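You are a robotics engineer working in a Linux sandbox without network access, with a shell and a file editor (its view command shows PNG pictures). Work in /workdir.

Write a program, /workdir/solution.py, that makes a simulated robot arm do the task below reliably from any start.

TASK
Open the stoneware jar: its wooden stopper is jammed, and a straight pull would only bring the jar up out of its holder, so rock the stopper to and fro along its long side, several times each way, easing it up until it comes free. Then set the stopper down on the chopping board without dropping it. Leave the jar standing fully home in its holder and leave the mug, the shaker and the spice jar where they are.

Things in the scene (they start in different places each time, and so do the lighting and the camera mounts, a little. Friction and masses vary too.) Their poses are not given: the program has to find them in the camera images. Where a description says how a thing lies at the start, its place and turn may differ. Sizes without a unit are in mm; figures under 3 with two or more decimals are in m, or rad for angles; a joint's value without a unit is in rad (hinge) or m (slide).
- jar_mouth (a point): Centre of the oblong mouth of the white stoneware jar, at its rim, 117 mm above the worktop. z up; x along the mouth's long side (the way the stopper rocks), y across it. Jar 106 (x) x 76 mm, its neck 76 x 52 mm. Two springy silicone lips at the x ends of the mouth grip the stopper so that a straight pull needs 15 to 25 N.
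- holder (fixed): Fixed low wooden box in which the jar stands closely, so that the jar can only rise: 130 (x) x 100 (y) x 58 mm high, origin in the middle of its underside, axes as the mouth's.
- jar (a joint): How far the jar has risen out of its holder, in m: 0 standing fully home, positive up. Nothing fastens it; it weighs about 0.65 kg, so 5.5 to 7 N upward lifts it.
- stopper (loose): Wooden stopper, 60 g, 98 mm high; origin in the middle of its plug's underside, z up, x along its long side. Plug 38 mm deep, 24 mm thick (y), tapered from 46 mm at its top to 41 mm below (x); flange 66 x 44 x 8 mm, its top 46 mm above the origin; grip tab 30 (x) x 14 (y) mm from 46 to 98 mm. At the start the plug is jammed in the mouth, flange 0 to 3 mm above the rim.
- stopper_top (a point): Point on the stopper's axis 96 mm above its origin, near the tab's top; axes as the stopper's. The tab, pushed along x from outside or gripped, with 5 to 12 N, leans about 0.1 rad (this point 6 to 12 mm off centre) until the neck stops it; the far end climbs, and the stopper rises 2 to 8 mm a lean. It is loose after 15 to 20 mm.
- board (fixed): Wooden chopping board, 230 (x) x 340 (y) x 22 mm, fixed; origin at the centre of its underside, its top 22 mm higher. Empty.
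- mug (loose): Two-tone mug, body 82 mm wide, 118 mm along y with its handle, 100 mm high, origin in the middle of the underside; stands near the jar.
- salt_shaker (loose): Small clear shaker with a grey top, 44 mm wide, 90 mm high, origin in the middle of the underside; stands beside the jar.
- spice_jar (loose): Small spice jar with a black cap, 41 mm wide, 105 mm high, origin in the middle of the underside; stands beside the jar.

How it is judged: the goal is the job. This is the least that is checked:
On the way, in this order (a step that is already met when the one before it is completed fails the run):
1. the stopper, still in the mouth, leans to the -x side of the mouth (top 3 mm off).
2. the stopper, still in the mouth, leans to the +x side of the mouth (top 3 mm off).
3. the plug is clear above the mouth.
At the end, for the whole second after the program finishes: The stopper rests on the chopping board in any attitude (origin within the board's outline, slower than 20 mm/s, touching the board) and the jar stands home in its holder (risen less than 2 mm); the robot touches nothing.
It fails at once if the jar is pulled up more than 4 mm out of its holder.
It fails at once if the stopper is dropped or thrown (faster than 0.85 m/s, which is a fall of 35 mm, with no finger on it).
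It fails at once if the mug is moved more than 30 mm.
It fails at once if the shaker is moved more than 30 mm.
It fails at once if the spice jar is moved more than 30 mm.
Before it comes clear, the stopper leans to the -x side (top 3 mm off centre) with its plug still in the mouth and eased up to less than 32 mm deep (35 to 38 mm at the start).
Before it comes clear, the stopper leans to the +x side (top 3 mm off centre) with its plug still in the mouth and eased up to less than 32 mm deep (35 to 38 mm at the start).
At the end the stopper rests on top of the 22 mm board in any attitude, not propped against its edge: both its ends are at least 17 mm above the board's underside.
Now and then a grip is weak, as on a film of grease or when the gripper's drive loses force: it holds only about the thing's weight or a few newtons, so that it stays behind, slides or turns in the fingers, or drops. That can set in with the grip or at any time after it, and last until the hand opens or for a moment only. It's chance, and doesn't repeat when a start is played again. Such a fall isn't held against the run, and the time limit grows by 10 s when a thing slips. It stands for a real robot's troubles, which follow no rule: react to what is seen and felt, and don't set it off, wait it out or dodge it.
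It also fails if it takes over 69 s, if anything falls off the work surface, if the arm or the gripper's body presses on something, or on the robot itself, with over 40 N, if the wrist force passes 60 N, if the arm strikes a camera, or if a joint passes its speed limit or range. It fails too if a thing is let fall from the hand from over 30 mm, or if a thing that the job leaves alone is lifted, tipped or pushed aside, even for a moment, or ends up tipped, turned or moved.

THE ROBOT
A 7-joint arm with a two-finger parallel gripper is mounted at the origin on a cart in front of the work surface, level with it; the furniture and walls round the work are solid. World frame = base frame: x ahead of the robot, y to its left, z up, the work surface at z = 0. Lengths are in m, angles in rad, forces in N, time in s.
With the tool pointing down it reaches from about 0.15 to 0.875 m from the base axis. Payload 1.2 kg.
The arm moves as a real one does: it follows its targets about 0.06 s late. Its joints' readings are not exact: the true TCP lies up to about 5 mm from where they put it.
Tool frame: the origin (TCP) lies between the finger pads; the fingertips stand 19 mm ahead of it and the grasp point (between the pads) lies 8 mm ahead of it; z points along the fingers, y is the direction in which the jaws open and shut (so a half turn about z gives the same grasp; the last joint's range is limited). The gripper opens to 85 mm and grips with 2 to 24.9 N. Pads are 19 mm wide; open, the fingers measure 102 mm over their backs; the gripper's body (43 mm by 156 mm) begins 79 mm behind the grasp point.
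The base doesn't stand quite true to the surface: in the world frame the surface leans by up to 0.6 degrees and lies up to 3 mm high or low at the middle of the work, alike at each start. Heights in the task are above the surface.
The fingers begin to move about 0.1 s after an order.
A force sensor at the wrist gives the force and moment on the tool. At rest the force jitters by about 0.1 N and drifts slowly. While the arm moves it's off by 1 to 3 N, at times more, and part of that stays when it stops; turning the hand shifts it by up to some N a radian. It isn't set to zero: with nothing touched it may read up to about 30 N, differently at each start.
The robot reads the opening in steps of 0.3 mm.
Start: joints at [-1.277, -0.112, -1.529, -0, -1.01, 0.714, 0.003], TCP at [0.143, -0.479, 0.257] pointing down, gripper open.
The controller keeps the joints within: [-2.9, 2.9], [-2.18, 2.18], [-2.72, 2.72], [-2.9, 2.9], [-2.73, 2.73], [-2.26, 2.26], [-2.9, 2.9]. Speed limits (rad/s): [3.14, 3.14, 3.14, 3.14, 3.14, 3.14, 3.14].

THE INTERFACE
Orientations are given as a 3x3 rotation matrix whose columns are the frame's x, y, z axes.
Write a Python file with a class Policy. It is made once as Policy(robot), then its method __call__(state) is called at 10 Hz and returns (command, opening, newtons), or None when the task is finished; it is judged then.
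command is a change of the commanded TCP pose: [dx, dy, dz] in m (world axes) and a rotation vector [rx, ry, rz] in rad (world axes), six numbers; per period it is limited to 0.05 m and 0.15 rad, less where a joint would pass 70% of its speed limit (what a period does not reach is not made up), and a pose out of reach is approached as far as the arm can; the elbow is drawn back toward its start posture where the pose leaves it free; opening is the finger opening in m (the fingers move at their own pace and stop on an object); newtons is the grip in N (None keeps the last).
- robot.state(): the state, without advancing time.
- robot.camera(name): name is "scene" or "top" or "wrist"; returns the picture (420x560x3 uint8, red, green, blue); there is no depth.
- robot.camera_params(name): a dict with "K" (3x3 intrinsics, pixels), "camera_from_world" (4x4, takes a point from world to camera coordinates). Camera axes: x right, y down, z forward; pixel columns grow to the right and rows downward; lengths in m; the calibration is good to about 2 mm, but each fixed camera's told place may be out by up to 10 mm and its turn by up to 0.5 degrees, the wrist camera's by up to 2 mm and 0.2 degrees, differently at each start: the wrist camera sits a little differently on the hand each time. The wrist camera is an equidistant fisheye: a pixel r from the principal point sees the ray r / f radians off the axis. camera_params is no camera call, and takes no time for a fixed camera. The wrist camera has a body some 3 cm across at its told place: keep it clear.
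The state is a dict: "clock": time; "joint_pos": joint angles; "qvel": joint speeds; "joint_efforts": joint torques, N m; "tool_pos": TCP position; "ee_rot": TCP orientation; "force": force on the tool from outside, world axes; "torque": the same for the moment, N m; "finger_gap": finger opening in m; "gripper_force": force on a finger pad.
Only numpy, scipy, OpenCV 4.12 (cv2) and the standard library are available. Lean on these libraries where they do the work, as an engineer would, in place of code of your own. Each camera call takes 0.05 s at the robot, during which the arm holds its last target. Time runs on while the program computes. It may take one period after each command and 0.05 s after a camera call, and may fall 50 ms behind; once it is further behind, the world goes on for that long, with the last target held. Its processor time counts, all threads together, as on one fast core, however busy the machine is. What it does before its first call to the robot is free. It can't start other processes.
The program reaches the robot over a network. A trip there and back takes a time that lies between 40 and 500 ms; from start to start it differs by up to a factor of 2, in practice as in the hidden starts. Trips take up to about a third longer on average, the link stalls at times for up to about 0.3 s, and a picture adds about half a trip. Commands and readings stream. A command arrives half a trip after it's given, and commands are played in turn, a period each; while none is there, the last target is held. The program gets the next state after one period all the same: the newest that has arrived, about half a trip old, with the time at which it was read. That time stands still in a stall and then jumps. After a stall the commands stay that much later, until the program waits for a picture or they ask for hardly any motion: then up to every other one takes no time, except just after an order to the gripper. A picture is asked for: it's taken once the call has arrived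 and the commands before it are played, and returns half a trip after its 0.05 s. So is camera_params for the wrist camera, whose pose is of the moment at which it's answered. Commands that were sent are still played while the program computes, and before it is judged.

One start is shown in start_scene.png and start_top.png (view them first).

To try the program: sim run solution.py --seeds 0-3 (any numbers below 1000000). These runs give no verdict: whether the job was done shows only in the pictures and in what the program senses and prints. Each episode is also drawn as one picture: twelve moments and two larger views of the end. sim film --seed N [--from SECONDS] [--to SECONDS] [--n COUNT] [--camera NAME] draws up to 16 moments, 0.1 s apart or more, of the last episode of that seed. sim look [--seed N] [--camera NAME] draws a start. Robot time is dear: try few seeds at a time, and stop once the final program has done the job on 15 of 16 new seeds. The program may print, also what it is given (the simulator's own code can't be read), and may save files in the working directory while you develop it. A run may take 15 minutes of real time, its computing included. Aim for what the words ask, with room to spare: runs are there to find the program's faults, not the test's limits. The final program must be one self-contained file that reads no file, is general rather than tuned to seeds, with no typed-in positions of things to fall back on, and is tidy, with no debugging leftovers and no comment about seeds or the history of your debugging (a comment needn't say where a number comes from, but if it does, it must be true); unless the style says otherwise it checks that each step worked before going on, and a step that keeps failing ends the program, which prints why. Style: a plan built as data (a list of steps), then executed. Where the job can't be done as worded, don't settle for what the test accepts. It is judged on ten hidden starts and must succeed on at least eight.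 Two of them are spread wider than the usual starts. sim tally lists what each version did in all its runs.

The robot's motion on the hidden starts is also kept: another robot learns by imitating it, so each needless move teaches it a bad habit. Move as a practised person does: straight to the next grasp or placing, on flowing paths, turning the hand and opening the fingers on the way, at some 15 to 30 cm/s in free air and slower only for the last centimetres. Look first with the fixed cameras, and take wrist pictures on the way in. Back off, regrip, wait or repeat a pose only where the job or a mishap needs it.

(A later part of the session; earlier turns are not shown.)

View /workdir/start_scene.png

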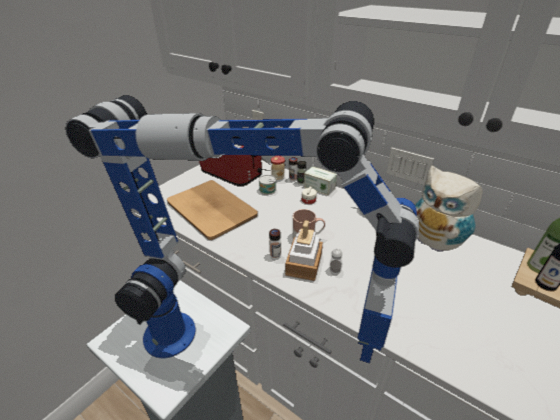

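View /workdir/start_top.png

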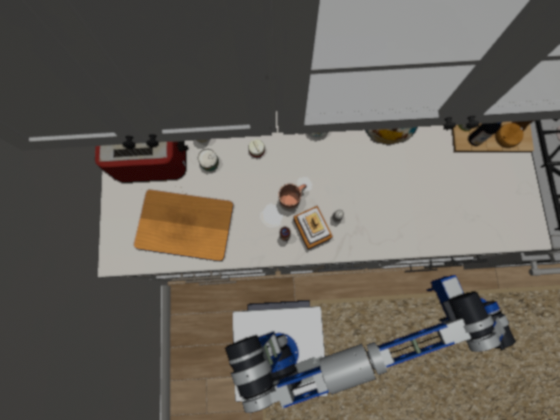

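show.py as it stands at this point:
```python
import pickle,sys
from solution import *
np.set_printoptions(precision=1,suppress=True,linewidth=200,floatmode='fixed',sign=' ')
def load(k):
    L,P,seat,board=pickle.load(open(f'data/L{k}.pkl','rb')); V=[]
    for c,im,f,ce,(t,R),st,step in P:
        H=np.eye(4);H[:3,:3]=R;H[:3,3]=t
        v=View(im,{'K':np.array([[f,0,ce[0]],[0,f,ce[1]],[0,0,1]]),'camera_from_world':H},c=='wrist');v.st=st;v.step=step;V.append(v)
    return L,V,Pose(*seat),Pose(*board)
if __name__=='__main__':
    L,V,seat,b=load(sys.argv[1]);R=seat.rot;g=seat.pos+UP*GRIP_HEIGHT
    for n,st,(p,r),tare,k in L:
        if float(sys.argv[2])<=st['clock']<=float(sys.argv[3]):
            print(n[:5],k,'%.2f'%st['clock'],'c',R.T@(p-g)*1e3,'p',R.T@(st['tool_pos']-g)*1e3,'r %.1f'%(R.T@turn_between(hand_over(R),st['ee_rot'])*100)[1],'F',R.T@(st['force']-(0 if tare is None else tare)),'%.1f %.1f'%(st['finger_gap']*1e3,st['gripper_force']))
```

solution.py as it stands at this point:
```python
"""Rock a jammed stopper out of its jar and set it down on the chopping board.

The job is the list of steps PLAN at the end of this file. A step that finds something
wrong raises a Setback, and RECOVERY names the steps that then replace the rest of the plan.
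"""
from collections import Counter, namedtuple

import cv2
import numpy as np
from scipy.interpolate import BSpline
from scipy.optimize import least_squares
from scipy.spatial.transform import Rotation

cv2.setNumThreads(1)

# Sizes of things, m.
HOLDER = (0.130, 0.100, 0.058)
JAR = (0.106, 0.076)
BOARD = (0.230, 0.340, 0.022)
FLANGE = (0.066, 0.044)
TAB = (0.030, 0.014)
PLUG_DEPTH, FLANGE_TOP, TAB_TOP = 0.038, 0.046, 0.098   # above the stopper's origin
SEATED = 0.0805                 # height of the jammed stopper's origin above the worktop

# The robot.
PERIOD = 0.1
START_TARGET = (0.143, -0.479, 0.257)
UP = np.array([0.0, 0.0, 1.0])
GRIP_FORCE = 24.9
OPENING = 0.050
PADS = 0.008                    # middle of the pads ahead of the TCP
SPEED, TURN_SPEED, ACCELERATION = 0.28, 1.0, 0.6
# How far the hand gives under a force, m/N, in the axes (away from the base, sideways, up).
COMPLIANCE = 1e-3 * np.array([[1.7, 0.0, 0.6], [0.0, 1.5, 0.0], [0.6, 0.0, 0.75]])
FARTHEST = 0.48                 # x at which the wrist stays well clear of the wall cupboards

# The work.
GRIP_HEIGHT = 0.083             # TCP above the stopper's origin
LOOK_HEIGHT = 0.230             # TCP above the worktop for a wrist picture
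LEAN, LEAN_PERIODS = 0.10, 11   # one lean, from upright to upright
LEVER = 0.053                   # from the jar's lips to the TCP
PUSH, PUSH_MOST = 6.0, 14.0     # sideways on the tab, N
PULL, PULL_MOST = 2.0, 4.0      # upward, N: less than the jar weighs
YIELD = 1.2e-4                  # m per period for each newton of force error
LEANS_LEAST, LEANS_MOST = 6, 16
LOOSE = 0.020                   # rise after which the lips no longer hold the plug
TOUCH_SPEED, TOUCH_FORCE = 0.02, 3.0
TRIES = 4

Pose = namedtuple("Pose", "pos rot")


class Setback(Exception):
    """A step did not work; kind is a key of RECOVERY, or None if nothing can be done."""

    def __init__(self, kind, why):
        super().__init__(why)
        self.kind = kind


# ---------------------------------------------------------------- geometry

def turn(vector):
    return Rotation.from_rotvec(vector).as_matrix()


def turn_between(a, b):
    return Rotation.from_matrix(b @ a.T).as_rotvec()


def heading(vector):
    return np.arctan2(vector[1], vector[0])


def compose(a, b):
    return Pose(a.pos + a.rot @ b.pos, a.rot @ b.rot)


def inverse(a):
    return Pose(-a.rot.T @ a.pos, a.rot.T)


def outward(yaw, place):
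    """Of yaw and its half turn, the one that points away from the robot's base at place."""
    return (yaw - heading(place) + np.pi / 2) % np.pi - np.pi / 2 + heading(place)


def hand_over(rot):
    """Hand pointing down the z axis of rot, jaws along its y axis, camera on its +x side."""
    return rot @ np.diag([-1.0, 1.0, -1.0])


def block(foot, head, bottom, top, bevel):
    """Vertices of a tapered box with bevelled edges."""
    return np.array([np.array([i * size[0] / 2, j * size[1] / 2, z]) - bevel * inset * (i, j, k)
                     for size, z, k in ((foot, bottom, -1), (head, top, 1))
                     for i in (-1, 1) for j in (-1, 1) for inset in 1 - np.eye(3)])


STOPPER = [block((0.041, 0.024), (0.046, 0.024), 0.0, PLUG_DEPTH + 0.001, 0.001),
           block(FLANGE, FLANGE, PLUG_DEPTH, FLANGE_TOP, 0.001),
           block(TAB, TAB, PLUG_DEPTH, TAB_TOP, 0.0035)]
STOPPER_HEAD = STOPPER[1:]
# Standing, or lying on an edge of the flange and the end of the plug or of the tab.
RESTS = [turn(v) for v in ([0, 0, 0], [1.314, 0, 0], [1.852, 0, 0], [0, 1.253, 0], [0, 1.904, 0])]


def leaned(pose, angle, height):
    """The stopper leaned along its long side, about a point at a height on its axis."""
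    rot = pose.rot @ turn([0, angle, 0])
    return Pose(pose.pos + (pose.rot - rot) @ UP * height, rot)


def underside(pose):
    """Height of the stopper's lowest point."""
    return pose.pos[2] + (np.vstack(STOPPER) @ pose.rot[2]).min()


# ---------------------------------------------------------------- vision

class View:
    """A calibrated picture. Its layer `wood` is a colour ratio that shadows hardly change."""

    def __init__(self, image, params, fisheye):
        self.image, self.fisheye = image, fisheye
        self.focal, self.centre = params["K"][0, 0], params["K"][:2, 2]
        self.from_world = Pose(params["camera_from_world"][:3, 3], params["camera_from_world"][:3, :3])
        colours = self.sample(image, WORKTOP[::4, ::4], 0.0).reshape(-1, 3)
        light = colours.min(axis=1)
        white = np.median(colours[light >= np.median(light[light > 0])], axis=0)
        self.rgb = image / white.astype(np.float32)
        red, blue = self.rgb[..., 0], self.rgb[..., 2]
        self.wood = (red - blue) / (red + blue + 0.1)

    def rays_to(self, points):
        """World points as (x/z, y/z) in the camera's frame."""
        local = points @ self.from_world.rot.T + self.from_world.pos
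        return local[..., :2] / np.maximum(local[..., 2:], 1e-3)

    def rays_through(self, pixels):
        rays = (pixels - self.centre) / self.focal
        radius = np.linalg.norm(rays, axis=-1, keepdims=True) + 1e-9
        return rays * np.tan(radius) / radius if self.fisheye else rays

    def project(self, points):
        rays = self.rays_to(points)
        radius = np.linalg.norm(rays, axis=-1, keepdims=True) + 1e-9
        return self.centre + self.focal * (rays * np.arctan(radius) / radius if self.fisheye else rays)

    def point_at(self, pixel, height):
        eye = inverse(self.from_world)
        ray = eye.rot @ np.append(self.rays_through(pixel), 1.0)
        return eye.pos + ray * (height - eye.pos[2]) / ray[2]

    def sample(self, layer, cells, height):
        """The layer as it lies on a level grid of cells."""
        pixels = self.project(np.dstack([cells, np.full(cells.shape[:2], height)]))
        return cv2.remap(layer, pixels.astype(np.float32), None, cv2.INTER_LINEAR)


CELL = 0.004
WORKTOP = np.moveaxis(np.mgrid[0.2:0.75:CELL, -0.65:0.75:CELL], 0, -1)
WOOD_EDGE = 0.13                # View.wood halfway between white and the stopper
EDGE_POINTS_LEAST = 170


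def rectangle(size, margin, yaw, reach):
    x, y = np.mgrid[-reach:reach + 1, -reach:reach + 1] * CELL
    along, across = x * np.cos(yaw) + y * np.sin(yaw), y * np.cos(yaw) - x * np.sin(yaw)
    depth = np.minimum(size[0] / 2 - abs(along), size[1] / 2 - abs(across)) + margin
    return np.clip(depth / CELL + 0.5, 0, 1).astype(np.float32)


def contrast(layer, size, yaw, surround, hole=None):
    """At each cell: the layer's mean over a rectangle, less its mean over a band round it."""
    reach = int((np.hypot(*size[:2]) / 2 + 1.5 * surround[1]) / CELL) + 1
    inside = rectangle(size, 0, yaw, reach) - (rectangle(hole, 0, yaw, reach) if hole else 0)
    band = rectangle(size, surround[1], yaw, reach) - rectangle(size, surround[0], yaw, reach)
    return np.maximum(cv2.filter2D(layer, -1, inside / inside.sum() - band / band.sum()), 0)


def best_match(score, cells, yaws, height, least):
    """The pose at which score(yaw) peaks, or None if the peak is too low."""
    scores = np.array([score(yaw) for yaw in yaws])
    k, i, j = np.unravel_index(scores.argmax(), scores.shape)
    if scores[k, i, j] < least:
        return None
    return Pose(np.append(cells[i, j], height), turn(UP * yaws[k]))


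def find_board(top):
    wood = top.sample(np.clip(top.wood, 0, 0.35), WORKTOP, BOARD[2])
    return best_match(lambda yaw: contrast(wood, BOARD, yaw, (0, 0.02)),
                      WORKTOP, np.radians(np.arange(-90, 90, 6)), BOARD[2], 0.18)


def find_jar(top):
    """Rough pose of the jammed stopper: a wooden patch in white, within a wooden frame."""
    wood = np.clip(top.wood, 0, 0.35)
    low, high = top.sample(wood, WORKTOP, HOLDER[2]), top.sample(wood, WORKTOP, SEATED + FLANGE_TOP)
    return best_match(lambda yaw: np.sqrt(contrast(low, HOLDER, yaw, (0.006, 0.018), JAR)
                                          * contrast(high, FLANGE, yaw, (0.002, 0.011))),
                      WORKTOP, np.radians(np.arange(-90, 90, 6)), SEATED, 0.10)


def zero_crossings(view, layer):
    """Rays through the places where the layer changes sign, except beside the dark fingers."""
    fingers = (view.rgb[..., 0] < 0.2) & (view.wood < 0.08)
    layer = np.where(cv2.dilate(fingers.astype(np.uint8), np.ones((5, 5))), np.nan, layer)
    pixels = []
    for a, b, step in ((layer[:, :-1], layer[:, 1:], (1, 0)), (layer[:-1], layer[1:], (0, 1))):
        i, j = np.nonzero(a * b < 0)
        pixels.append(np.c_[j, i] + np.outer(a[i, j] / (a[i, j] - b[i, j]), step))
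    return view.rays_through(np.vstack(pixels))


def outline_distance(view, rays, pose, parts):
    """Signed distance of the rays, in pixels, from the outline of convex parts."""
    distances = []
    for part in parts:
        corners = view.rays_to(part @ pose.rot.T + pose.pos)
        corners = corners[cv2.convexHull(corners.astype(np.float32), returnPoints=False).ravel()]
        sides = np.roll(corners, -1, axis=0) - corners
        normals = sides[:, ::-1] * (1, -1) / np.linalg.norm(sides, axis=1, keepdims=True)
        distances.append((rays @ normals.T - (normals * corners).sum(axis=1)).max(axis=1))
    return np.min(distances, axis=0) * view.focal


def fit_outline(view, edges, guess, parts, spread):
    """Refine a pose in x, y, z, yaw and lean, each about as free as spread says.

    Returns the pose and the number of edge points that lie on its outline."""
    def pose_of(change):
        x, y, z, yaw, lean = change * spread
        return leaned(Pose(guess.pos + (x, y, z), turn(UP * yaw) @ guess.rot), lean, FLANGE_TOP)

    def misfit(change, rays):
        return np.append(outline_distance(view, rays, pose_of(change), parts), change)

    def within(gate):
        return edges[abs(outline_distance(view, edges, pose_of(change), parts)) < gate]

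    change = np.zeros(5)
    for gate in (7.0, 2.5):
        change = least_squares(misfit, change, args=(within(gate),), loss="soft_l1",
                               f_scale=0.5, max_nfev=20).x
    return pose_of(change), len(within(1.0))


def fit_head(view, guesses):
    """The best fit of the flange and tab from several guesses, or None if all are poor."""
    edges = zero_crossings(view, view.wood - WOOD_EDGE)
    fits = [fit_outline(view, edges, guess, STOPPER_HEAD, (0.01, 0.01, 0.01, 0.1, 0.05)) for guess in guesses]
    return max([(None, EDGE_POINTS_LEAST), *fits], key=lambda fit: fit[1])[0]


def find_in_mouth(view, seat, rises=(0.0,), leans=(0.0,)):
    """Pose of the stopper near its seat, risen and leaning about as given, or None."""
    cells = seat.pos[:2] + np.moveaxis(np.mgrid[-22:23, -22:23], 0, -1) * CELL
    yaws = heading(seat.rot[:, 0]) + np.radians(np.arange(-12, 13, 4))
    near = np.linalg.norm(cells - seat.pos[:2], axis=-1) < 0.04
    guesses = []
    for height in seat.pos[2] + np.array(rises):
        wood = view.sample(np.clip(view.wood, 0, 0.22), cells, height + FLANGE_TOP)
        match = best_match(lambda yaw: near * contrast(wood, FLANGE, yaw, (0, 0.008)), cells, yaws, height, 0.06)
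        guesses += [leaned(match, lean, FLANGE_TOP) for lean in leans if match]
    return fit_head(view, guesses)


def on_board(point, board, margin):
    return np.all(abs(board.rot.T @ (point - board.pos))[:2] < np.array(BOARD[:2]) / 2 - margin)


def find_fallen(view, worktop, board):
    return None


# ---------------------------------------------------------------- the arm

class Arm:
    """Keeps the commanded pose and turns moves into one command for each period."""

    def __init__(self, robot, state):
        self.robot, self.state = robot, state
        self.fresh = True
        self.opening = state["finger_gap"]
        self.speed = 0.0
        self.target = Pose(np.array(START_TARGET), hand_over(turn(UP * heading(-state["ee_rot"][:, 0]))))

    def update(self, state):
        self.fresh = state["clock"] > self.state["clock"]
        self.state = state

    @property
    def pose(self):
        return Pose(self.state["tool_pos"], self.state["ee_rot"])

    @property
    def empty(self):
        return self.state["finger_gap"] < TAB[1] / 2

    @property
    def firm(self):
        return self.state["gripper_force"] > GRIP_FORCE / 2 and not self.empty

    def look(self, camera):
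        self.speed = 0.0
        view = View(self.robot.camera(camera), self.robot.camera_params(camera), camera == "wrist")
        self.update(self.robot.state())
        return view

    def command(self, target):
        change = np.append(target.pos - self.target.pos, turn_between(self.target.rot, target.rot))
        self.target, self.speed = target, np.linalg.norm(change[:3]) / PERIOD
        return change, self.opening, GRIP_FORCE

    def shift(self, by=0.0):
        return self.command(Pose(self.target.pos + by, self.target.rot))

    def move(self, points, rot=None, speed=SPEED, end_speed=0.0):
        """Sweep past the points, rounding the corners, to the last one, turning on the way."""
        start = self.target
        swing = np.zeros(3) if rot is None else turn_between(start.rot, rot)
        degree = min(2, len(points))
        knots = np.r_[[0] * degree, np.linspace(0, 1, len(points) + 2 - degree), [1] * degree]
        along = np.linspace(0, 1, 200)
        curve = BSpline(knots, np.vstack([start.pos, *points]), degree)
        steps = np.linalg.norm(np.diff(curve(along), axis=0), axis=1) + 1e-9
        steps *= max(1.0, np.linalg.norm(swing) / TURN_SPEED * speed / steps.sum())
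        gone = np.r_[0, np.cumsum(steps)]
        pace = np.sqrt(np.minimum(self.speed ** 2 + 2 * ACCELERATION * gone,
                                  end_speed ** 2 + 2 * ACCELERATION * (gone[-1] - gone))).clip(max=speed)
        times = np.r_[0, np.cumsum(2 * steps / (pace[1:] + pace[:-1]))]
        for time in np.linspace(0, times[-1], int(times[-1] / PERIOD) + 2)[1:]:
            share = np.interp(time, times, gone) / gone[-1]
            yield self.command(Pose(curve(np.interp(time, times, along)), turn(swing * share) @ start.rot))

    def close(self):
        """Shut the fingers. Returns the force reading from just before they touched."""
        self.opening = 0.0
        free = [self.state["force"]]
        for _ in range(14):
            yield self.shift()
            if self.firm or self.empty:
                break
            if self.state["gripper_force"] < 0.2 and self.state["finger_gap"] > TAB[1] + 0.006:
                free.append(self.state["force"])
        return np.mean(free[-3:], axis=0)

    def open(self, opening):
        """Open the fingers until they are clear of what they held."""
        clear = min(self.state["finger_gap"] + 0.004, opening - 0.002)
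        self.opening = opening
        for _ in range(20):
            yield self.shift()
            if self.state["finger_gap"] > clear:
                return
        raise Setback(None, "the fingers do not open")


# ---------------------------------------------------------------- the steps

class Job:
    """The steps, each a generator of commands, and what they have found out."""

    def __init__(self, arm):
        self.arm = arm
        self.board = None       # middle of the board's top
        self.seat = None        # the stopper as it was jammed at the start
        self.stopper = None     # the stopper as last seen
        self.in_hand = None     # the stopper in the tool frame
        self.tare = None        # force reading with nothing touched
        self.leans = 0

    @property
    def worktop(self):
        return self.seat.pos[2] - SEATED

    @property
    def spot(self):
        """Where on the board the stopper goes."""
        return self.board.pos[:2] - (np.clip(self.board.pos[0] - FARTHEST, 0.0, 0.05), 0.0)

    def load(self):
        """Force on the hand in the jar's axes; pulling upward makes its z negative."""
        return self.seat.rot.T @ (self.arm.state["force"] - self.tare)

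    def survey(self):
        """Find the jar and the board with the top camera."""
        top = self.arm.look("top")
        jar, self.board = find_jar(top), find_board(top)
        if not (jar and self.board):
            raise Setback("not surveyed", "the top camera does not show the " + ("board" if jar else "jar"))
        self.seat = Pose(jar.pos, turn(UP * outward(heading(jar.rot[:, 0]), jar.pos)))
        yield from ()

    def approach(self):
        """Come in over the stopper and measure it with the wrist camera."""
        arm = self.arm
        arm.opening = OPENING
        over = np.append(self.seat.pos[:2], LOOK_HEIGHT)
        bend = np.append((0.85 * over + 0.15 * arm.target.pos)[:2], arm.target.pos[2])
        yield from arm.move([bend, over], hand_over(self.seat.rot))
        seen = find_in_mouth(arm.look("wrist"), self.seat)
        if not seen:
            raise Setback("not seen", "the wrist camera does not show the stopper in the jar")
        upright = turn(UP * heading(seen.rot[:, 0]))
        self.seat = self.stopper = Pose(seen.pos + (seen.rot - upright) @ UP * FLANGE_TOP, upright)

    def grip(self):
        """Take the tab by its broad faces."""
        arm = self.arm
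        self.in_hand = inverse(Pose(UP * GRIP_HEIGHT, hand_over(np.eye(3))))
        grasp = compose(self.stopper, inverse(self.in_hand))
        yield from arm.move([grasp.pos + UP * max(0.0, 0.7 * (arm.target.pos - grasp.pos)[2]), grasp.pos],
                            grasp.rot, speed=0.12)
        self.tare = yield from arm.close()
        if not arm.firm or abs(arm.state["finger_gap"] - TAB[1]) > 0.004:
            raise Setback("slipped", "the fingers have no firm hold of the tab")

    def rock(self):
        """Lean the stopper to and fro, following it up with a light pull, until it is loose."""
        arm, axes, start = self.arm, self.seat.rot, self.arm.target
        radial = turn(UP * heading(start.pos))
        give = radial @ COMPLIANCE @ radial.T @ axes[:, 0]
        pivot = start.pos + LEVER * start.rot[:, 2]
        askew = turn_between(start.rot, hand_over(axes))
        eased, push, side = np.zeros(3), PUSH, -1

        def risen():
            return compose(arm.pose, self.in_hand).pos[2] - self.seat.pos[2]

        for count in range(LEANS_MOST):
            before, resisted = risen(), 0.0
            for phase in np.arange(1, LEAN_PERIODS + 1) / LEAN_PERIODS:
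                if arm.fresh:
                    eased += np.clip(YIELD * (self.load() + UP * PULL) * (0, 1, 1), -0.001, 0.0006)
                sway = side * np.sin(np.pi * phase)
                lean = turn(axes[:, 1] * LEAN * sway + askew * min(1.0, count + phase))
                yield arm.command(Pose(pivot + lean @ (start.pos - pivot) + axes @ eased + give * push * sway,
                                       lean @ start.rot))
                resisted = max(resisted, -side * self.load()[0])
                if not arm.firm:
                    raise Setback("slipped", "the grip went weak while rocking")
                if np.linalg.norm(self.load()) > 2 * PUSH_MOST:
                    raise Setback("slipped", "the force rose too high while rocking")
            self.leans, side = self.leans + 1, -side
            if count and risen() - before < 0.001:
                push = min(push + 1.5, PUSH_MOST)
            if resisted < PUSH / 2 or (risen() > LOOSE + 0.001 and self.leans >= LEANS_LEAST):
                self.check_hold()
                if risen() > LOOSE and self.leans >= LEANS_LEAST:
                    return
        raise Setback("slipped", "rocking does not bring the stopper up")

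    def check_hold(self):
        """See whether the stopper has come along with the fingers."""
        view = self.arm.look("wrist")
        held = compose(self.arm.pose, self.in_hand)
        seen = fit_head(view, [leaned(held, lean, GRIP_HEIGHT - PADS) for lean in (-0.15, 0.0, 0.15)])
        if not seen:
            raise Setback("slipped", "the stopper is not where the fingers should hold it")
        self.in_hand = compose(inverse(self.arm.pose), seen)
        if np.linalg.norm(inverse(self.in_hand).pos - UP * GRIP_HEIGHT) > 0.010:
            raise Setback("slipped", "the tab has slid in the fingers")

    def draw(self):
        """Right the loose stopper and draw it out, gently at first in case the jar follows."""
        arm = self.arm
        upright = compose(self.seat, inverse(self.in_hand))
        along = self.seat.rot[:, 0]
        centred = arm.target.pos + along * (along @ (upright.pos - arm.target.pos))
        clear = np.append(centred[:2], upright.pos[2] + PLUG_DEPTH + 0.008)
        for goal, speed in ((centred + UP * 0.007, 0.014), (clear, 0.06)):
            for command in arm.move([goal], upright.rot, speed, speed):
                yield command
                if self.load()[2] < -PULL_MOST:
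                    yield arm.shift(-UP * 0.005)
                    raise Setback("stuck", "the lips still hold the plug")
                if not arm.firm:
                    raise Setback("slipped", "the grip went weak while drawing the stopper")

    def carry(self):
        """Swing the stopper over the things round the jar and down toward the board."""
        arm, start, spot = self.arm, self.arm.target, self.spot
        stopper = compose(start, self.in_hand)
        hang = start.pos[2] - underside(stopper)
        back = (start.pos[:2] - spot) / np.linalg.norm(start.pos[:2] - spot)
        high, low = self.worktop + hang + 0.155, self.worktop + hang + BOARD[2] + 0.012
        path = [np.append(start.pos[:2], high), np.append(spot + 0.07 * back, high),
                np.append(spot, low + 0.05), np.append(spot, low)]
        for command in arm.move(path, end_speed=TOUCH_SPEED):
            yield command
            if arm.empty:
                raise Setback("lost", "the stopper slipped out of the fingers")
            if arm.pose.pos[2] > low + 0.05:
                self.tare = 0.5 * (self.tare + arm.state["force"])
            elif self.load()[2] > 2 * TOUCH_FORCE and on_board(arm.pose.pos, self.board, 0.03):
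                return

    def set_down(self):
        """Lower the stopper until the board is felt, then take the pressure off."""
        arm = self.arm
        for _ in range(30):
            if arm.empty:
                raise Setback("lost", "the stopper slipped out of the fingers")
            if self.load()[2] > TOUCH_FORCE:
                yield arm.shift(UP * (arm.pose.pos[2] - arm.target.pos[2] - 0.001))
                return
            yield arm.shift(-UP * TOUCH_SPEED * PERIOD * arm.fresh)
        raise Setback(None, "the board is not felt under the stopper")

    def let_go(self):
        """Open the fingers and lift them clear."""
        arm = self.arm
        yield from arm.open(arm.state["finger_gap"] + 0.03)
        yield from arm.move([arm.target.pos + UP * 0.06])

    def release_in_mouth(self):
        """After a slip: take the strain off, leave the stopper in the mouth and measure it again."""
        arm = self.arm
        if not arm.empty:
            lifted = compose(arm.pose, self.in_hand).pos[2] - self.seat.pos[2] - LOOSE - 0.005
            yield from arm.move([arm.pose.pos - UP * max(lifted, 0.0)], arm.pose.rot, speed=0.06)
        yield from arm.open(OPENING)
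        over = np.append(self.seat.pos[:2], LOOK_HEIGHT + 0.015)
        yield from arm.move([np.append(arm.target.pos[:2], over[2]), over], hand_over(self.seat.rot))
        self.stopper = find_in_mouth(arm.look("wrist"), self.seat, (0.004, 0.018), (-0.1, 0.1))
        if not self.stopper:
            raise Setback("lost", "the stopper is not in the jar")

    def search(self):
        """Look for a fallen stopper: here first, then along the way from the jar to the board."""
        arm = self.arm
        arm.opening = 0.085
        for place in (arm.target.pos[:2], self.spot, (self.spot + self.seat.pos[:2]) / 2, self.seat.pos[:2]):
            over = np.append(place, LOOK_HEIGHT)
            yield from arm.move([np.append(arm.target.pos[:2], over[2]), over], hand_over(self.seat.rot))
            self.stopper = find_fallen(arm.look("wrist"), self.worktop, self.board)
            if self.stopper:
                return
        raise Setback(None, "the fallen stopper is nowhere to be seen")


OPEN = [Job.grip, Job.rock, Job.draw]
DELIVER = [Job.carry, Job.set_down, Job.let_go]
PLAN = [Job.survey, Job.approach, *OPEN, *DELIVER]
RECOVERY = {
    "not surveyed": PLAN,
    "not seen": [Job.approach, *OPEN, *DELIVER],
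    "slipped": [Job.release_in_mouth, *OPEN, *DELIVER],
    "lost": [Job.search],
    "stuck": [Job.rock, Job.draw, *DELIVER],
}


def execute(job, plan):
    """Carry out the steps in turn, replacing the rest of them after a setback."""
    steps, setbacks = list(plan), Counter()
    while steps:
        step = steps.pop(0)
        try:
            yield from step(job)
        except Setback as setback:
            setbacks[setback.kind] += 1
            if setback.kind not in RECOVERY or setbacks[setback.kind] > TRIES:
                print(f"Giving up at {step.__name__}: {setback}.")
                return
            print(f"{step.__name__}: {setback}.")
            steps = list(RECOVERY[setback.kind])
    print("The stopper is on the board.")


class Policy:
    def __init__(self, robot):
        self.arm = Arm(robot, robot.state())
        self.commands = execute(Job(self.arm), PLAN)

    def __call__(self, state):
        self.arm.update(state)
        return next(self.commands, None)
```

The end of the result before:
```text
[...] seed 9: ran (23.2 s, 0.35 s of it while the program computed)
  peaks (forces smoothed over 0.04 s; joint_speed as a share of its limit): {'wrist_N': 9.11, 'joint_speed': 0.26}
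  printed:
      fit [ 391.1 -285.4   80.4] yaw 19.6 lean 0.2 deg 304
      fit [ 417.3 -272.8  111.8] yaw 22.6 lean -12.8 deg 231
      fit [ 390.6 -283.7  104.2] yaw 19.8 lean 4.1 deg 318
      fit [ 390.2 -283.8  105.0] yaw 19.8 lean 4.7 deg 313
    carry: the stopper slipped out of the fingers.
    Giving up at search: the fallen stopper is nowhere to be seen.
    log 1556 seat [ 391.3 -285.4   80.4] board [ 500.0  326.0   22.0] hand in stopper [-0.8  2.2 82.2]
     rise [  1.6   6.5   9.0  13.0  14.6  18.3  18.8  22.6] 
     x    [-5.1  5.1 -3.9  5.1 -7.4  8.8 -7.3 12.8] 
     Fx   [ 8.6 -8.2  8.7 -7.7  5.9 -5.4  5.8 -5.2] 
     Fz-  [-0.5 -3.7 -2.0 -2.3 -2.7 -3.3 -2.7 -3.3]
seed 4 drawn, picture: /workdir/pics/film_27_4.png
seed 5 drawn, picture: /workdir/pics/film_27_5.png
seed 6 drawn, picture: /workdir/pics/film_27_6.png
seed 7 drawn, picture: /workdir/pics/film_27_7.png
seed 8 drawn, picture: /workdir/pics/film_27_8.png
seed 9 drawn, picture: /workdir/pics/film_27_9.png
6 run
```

```bash
cd /workdir; python3 -c "
from show import *
R=[]
for k in (5852,5394,358,4561,1136,1556):
    v=[v for v in load(k)[1] if v.step=='search'][0]
    r,g,b=v.rgb.transpose(2,0,1)
    w=np.dstack([np.clip(v.wood/.6,0,1)*255]*3).astype('u1'); h=np.dstack([np.clip((r-g)/(r-b+1e-3),0,1)*255*(v.wood>.13)]*3).astype('u1')
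    R.append(np.hstack([v.image,w,h])[:350])
cv2.imwrite('pics/W.png',np.vstack(R)[...,::-1])"
```

View /workdir/pics/W.png

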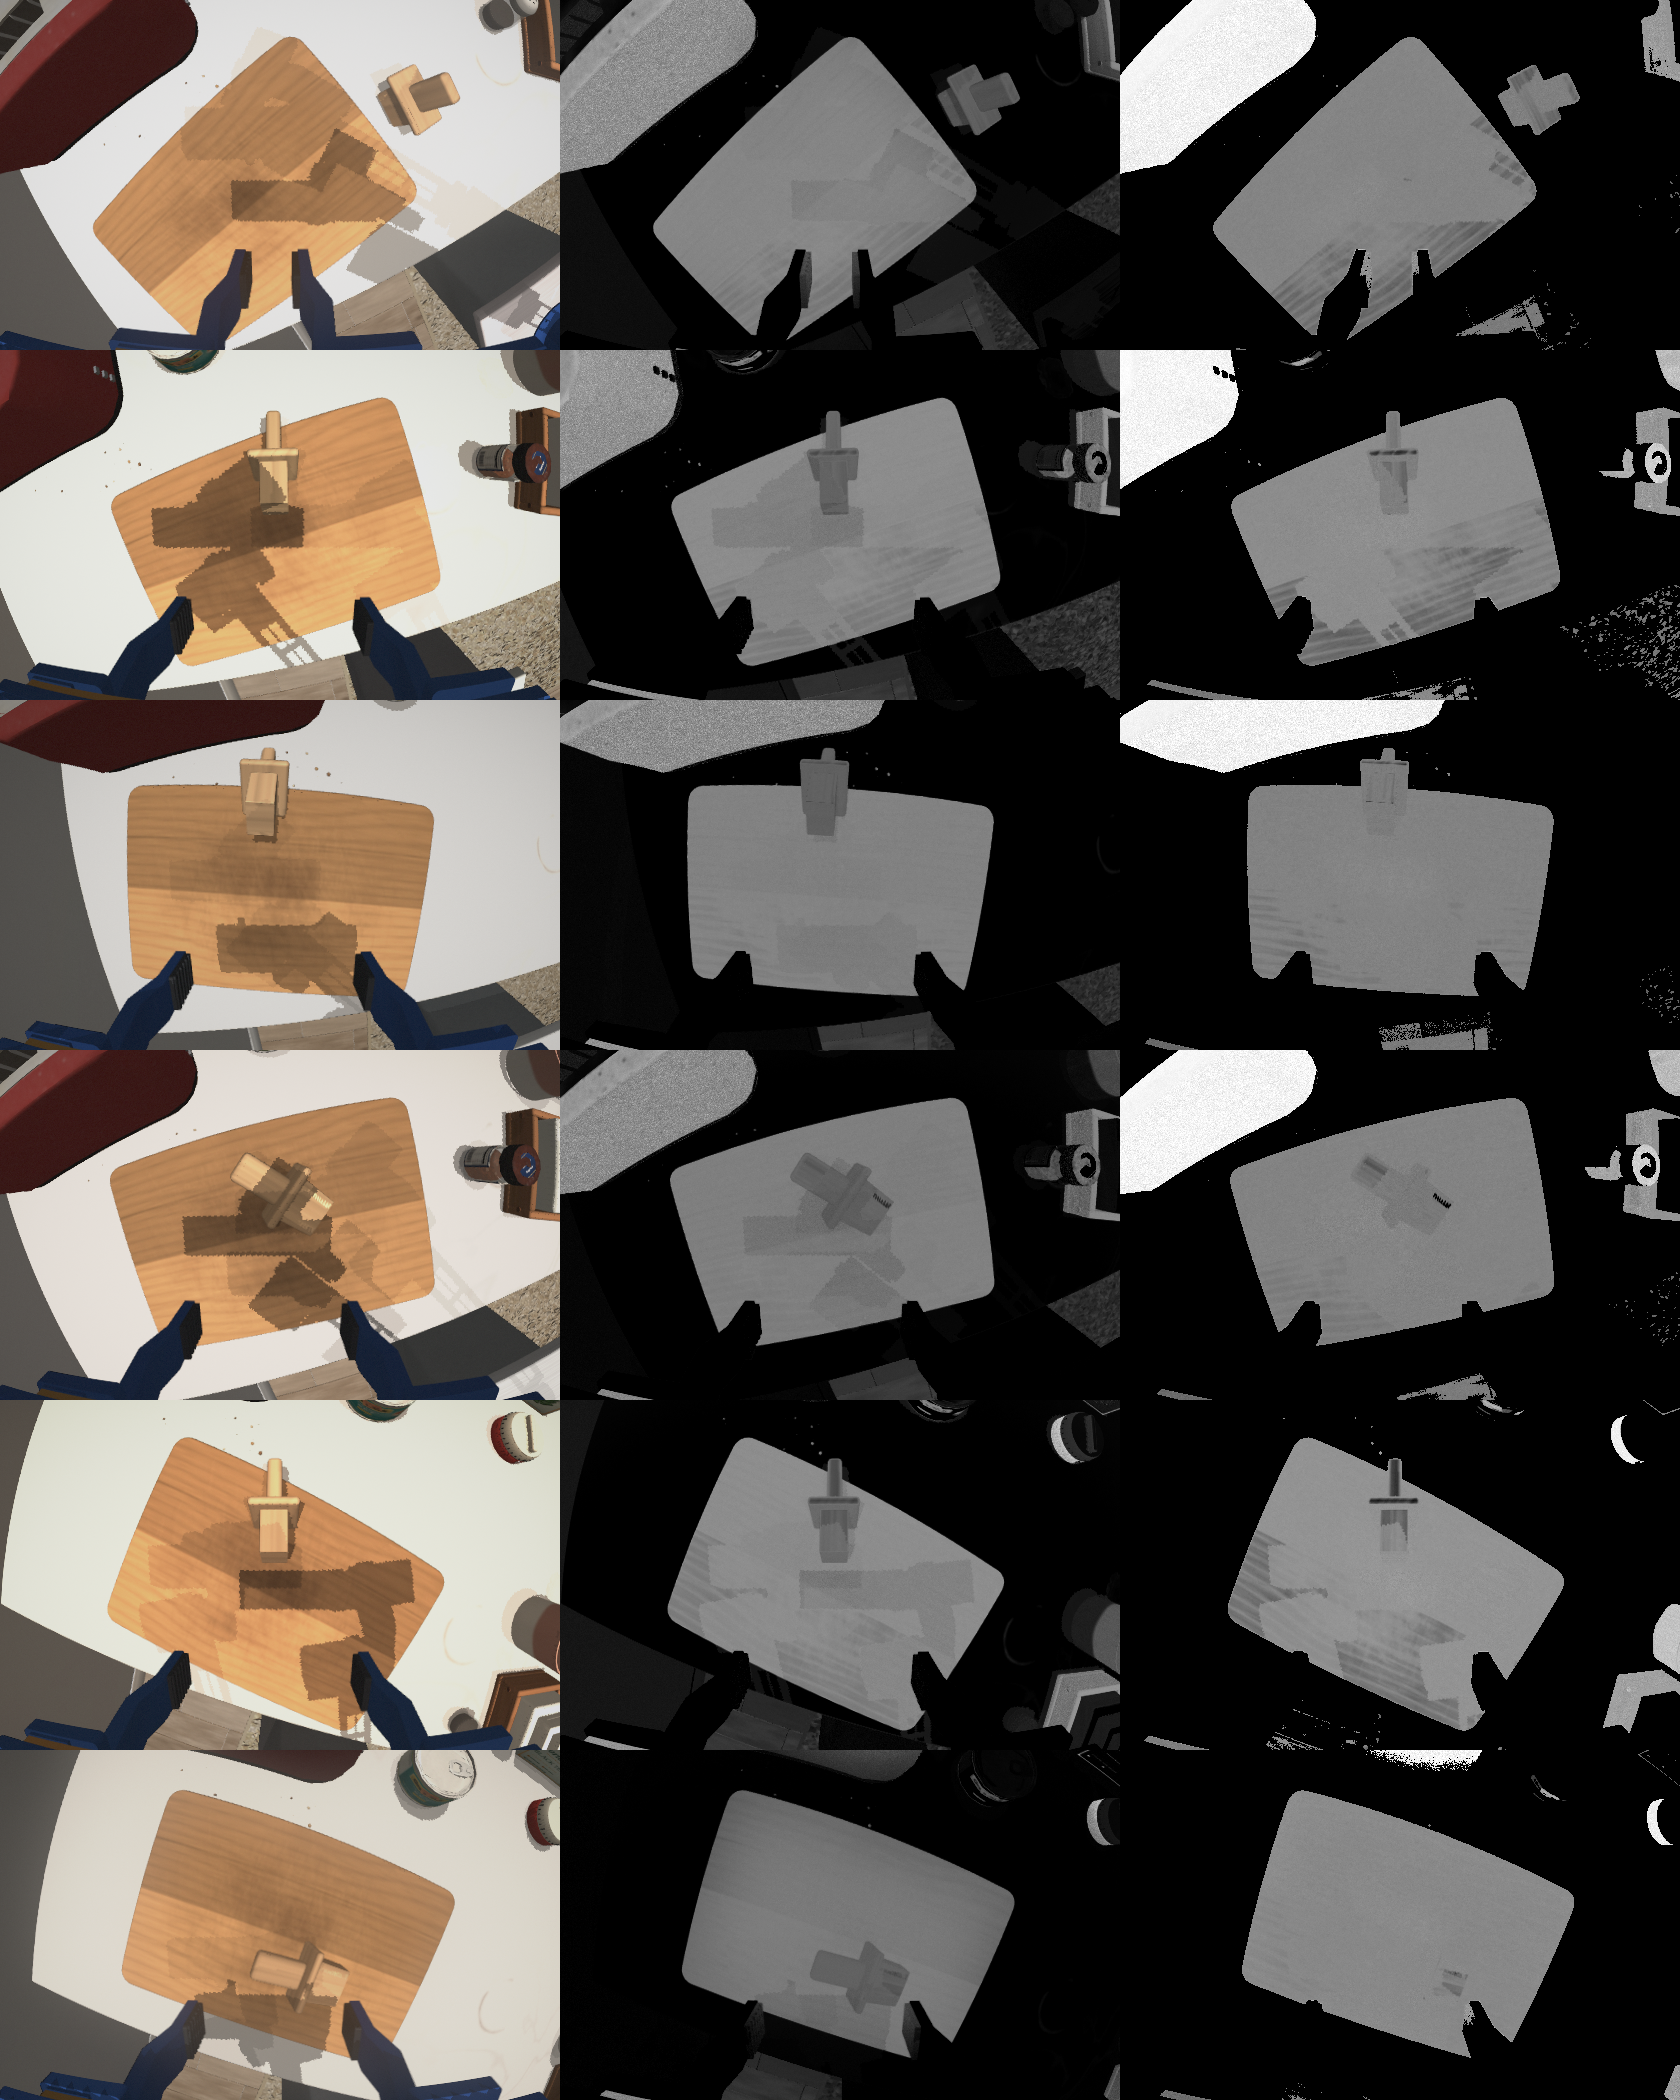

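```bash
cd /workdir; cat > ed.py <<'E'
s=open('solution.py').read()
def rep(a,b):
    global s
    assert s.count(a)==1,a
    s=s.replace(a,b)
def between(a,b,new):
    global s
    i=s.index(a);j=s.index(b,i);s=s[:i]+new+s[j:]
def save(): open('solution.py','w').write(s)
E
python3 - <<'E'
from ed import *
between("def find_fallen","# ---------------------------------------------------------------- the arm",'''def silhouette(view, pose, corner, shape):
    """The stopper's mask in a window of the picture."""
    mask = np.zeros(shape, np.uint8)
    for part in STOPPER:
        pixels = np.round(view.project(part @ pose.rot.T + pose.pos) - corner).astype(np.int32)
        cv2.fillConvexPoly(mask, cv2.convexHull(pixels), 1)
    return mask > 0


def resting_poses(view, pixel, support):
    """The ways the stopper may rest on a level support with its middle seen at the pixel."""
    for rest in RESTS:
        height = support - underside(Pose(np.zeros(3), rest))
        middle = view.point_at(pixel, height + rest[2, 2] * FLANGE_TOP)
        for rot in turn(np.outer(np.radians(np.arange(0, 360, 20)), UP)) @ rest:
            yield Pose(middle - rot[:, 2] * FLANGE_TOP, rot)


def find_fallen(view, worktop, board):
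    """Pose of the stopper lying loose, or None. Its wood is paler than the board's."""
    red, blue = np.moveaxis(cv2.blur(view.rgb, (3, 3))[..., ::2], -1, 0)
    wood = (red - blue) / (red + blue + 0.01)
    patch = view.sample(wood, WORKTOP, BOARD[2])[np.linalg.norm(WORKTOP - board.pos[:2], axis=-1) < 0.12]
    palest_board = 0.87 * np.median(patch[patch > WOOD_EDGE]) if np.sum(patch > WOOD_EDGE) > 300 else 0.33
    mask = ((wood > WOOD_EDGE) & (wood < palest_board)).astype(np.uint8)
    for operation in (cv2.MORPH_OPEN, cv2.MORPH_CLOSE):
        mask = cv2.morphologyEx(mask, operation, np.ones((5, 5)))
    edges = zero_crossings(view, mask - 0.5)
    count, labels, stats, centres = cv2.connectedComponentsWithStats(mask)
    fits = [(None, 0.7)]
    for label in range(1, count):
        place = view.point_at(centres[label], worktop + 0.035)
        area = stats[label, 4] * (np.linalg.norm(place - inverse(view.from_world).pos) / view.focal) ** 2
        if not 0.0012 < area < 0.0065:
            continue
        corner = np.maximum(stats[label, :2] - 30, 0)
        far = stats[label, :2] + stats[label, 2:4] + 30
        blob = labels[corner[1]:far[1], corner[0]:far[0]] == label

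        def overlap(pose):
            model = silhouette(view, pose, corner, blob.shape)
            return np.sum(model & blob) / np.sum(model | blob)

        guesses = resting_poses(view, centres[label], worktop + BOARD[2] * on_board(place, board, 0.0))
        for guess in sorted(guesses, key=overlap)[-4:]:
            if overlap(guess) > 0.5:
                pose, _ = fit_outline(view, edges, guess, STOPPER, (0.01, 0.01, 0.001, 0.2, 0.02, 0.02))
                fits.append((pose, overlap(pose)))
    return max(fits, key=lambda fit: fit[1])[0]


''')
rep("x, y, z, yaw and lean, each","x, y, z, yaw, lean and roll, each")
rep('''        x, y, z, yaw, lean = change * spread
        return leaned(Pose(guess.pos + (x, y, z), turn(UP * yaw) @ guess.rot), lean, FLANGE_TOP)
''','''        x, y, z, yaw, lean, roll = change * spread
        rot = turn(UP * yaw) @ guess.rot @ turn([roll, lean, 0])
        return Pose(guess.pos + (x, y, z) + (guess.rot - rot) @ UP * FLANGE_TOP, rot)
''')
rep("change = np.zeros(5)","change = np.zeros(6)")
rep("    fits = [fit_outline(view, edges, guess, STOPPER_HEAD, (0.01, 0.01, 0.01, 0.1, 0.05)) for guess in guesses]","    fits = [fit_outline(view, edges, guess, STOPPER_HEAD, (0.01, 0.01, 0.01, 0.1, 0.05, 0.001))\n            for guess in guesses]")
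save()
E
cat > t6.py <<'E'
from show import *
import time,glob
R=[]
for f in sorted(glob.glob('data/L*')):
    L,V,seat,b=load(f[6:-4])
    for v in [v for v in V if v.step in('search','pick_up')]:
        t=time.time();p=find_fallen(v,seat.pos[2]-SEATED,b);t=time.time()-t;im=v.image.copy()
        if p:
            print(f,(p.pos+p.rot[:,2]*.075)*1e3,p.rot[:,2]*100,p.rot[2]*100,'%.1f'%(1e3*(underside(p)-seat.pos[2]+SEATED)),'%.2f'%t)
            cv2.drawContours(im,cv2.findContours(silhouette(v,p,0,im.shape[:2]).astype('u1'),0,1)[0],-1,(0,255,0))
        else: print(f,None,'%.2f'%t)
        R.append(cv2.resize(im[:350],None,fx=.75,fy=.75,interpolation=cv2.INTER_AREA))
while len(R)%4:R.append(R[0]*0)
cv2.imwrite('pics/W.png',np.vstack([np.hstack(R[i:i+4]) for i in range(0,len(R),4)])[...,::-1])
E
python3 t6.py
```

View /workdir/pics/W.png

```text
data/L1136.pkl [ 566.7  291.3   39.4] [ 87.7  32.5 -35.5] [-93.5   0.2 -35.5] 17.6 0.40
data/L1136.pkl [ 567.9  291.8   39.3] [ 87.8  32.5 -35.2] [-93.6   0.3 -35.2] 17.5 0.41
data/L1136.pkl [ 564.8  295.6   43.6] [ 86.7  33.8 -36.6] [-93.0  -0.9 -36.6] 21.6 0.13
data/L1136.pkl None 0.01
data/L1556.pkl [ 454.7  315.9   47.3] [-0.2 97.7 21.5] [-0.1 97.7 21.5] 18.2 0.34
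data/L1556.pkl [ 455.3  316.7   46.5] [-0.4 97.6 21.9] [-0.1 97.6 21.9] 17.2 0.53
data/L1556.pkl [ 454.3  326.3   50.2] [  0.3  97.2  23.5] [  0.1  97.2  23.5] 20.5 0.25
data/L1556.pkl [ 526.7 -235.7   44.2] [ 73.1 -49.1  47.3] [  4.7  88.0  47.3] -2.1 0.14
data/L358.pkl [ 575.4  393.9   83.3] [-11.6   2.3  99.3] [-11.8   0.1  99.3] 4.9 0.17
data/L358.pkl [ 580.8  390.5   83.4] [-8.9  1.5 99.6] [ 9.0 -0.2 99.6] 5.3 0.15
data/L358.pkl [ 601.8  376.8   42.5] [ 53.9 -83.6   9.8] [-6.2 99.3  9.8] 13.5 0.26
data/L358.pkl None 0.01
data/L4561.pkl [ 549.0  288.3   54.4] [ 76.4  58.6  26.9] [  0.1  96.3  26.9] 25.9 0.23
data/L4561.pkl [ 548.0  292.7   53.3] [ 76.1  59.2  26.4] [  0.2  96.5  26.4] 25.1 0.22
data/L4561.pkl [ 546.6  292.3   52.0] [ 76.0  62.3  18.6] [  0.8  98.3  18.6] 26.4 0.37
data/L4561.pkl [ 545.7  295.9   53.7] [ 74.1  63.8  21.0] [ 11.8  97.1  21.0] 24.0 0.13
data/L5394.pkl [ 575.8  162.4   39.5] [ 90.0 -21.5 -38.0] [-92.5  -0.8 -38.0] 19.8 0.38
data/L5394.pkl [ 578.4  162.6   39.4] [ 90.4 -21.5 -37.0] [-92.9  -0.3 -37.0] 19.9 0.35
data/L5394.pkl [ 576.5  168.7   35.7] [ 90.0 -20.5 -38.5] [-92.0  -7.6 -38.5] 15.8 0.14
data/L5394.pkl [ 573.6  176.4   35.6] [ 90.1 -33.2 -27.9] [-96.0  -0.1 -27.9] 13.9 0.11
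data/L5852.pkl [ 478.9  121.6    5.2] [-20.2 -85.3 -48.2] [-32.1  81.5 -48.2] -11.9 0.33
data/L5852.pkl [ 493.6   76.5   17.3] [  3.1 -95.7  28.7] [-0.0 95.8 28.7] -13.7 0.40
data/L5852.pkl [ 492.8   94.3   22.3] [  3.0 -97.2  23.2] [-0.2 97.3 23.2] -5.8 0.43
data/L5852.pkl [ 490.8  103.0   24.8] [  3.9 -96.8  24.6] [-0.3 96.9 24.6] -3.8 0.22
```

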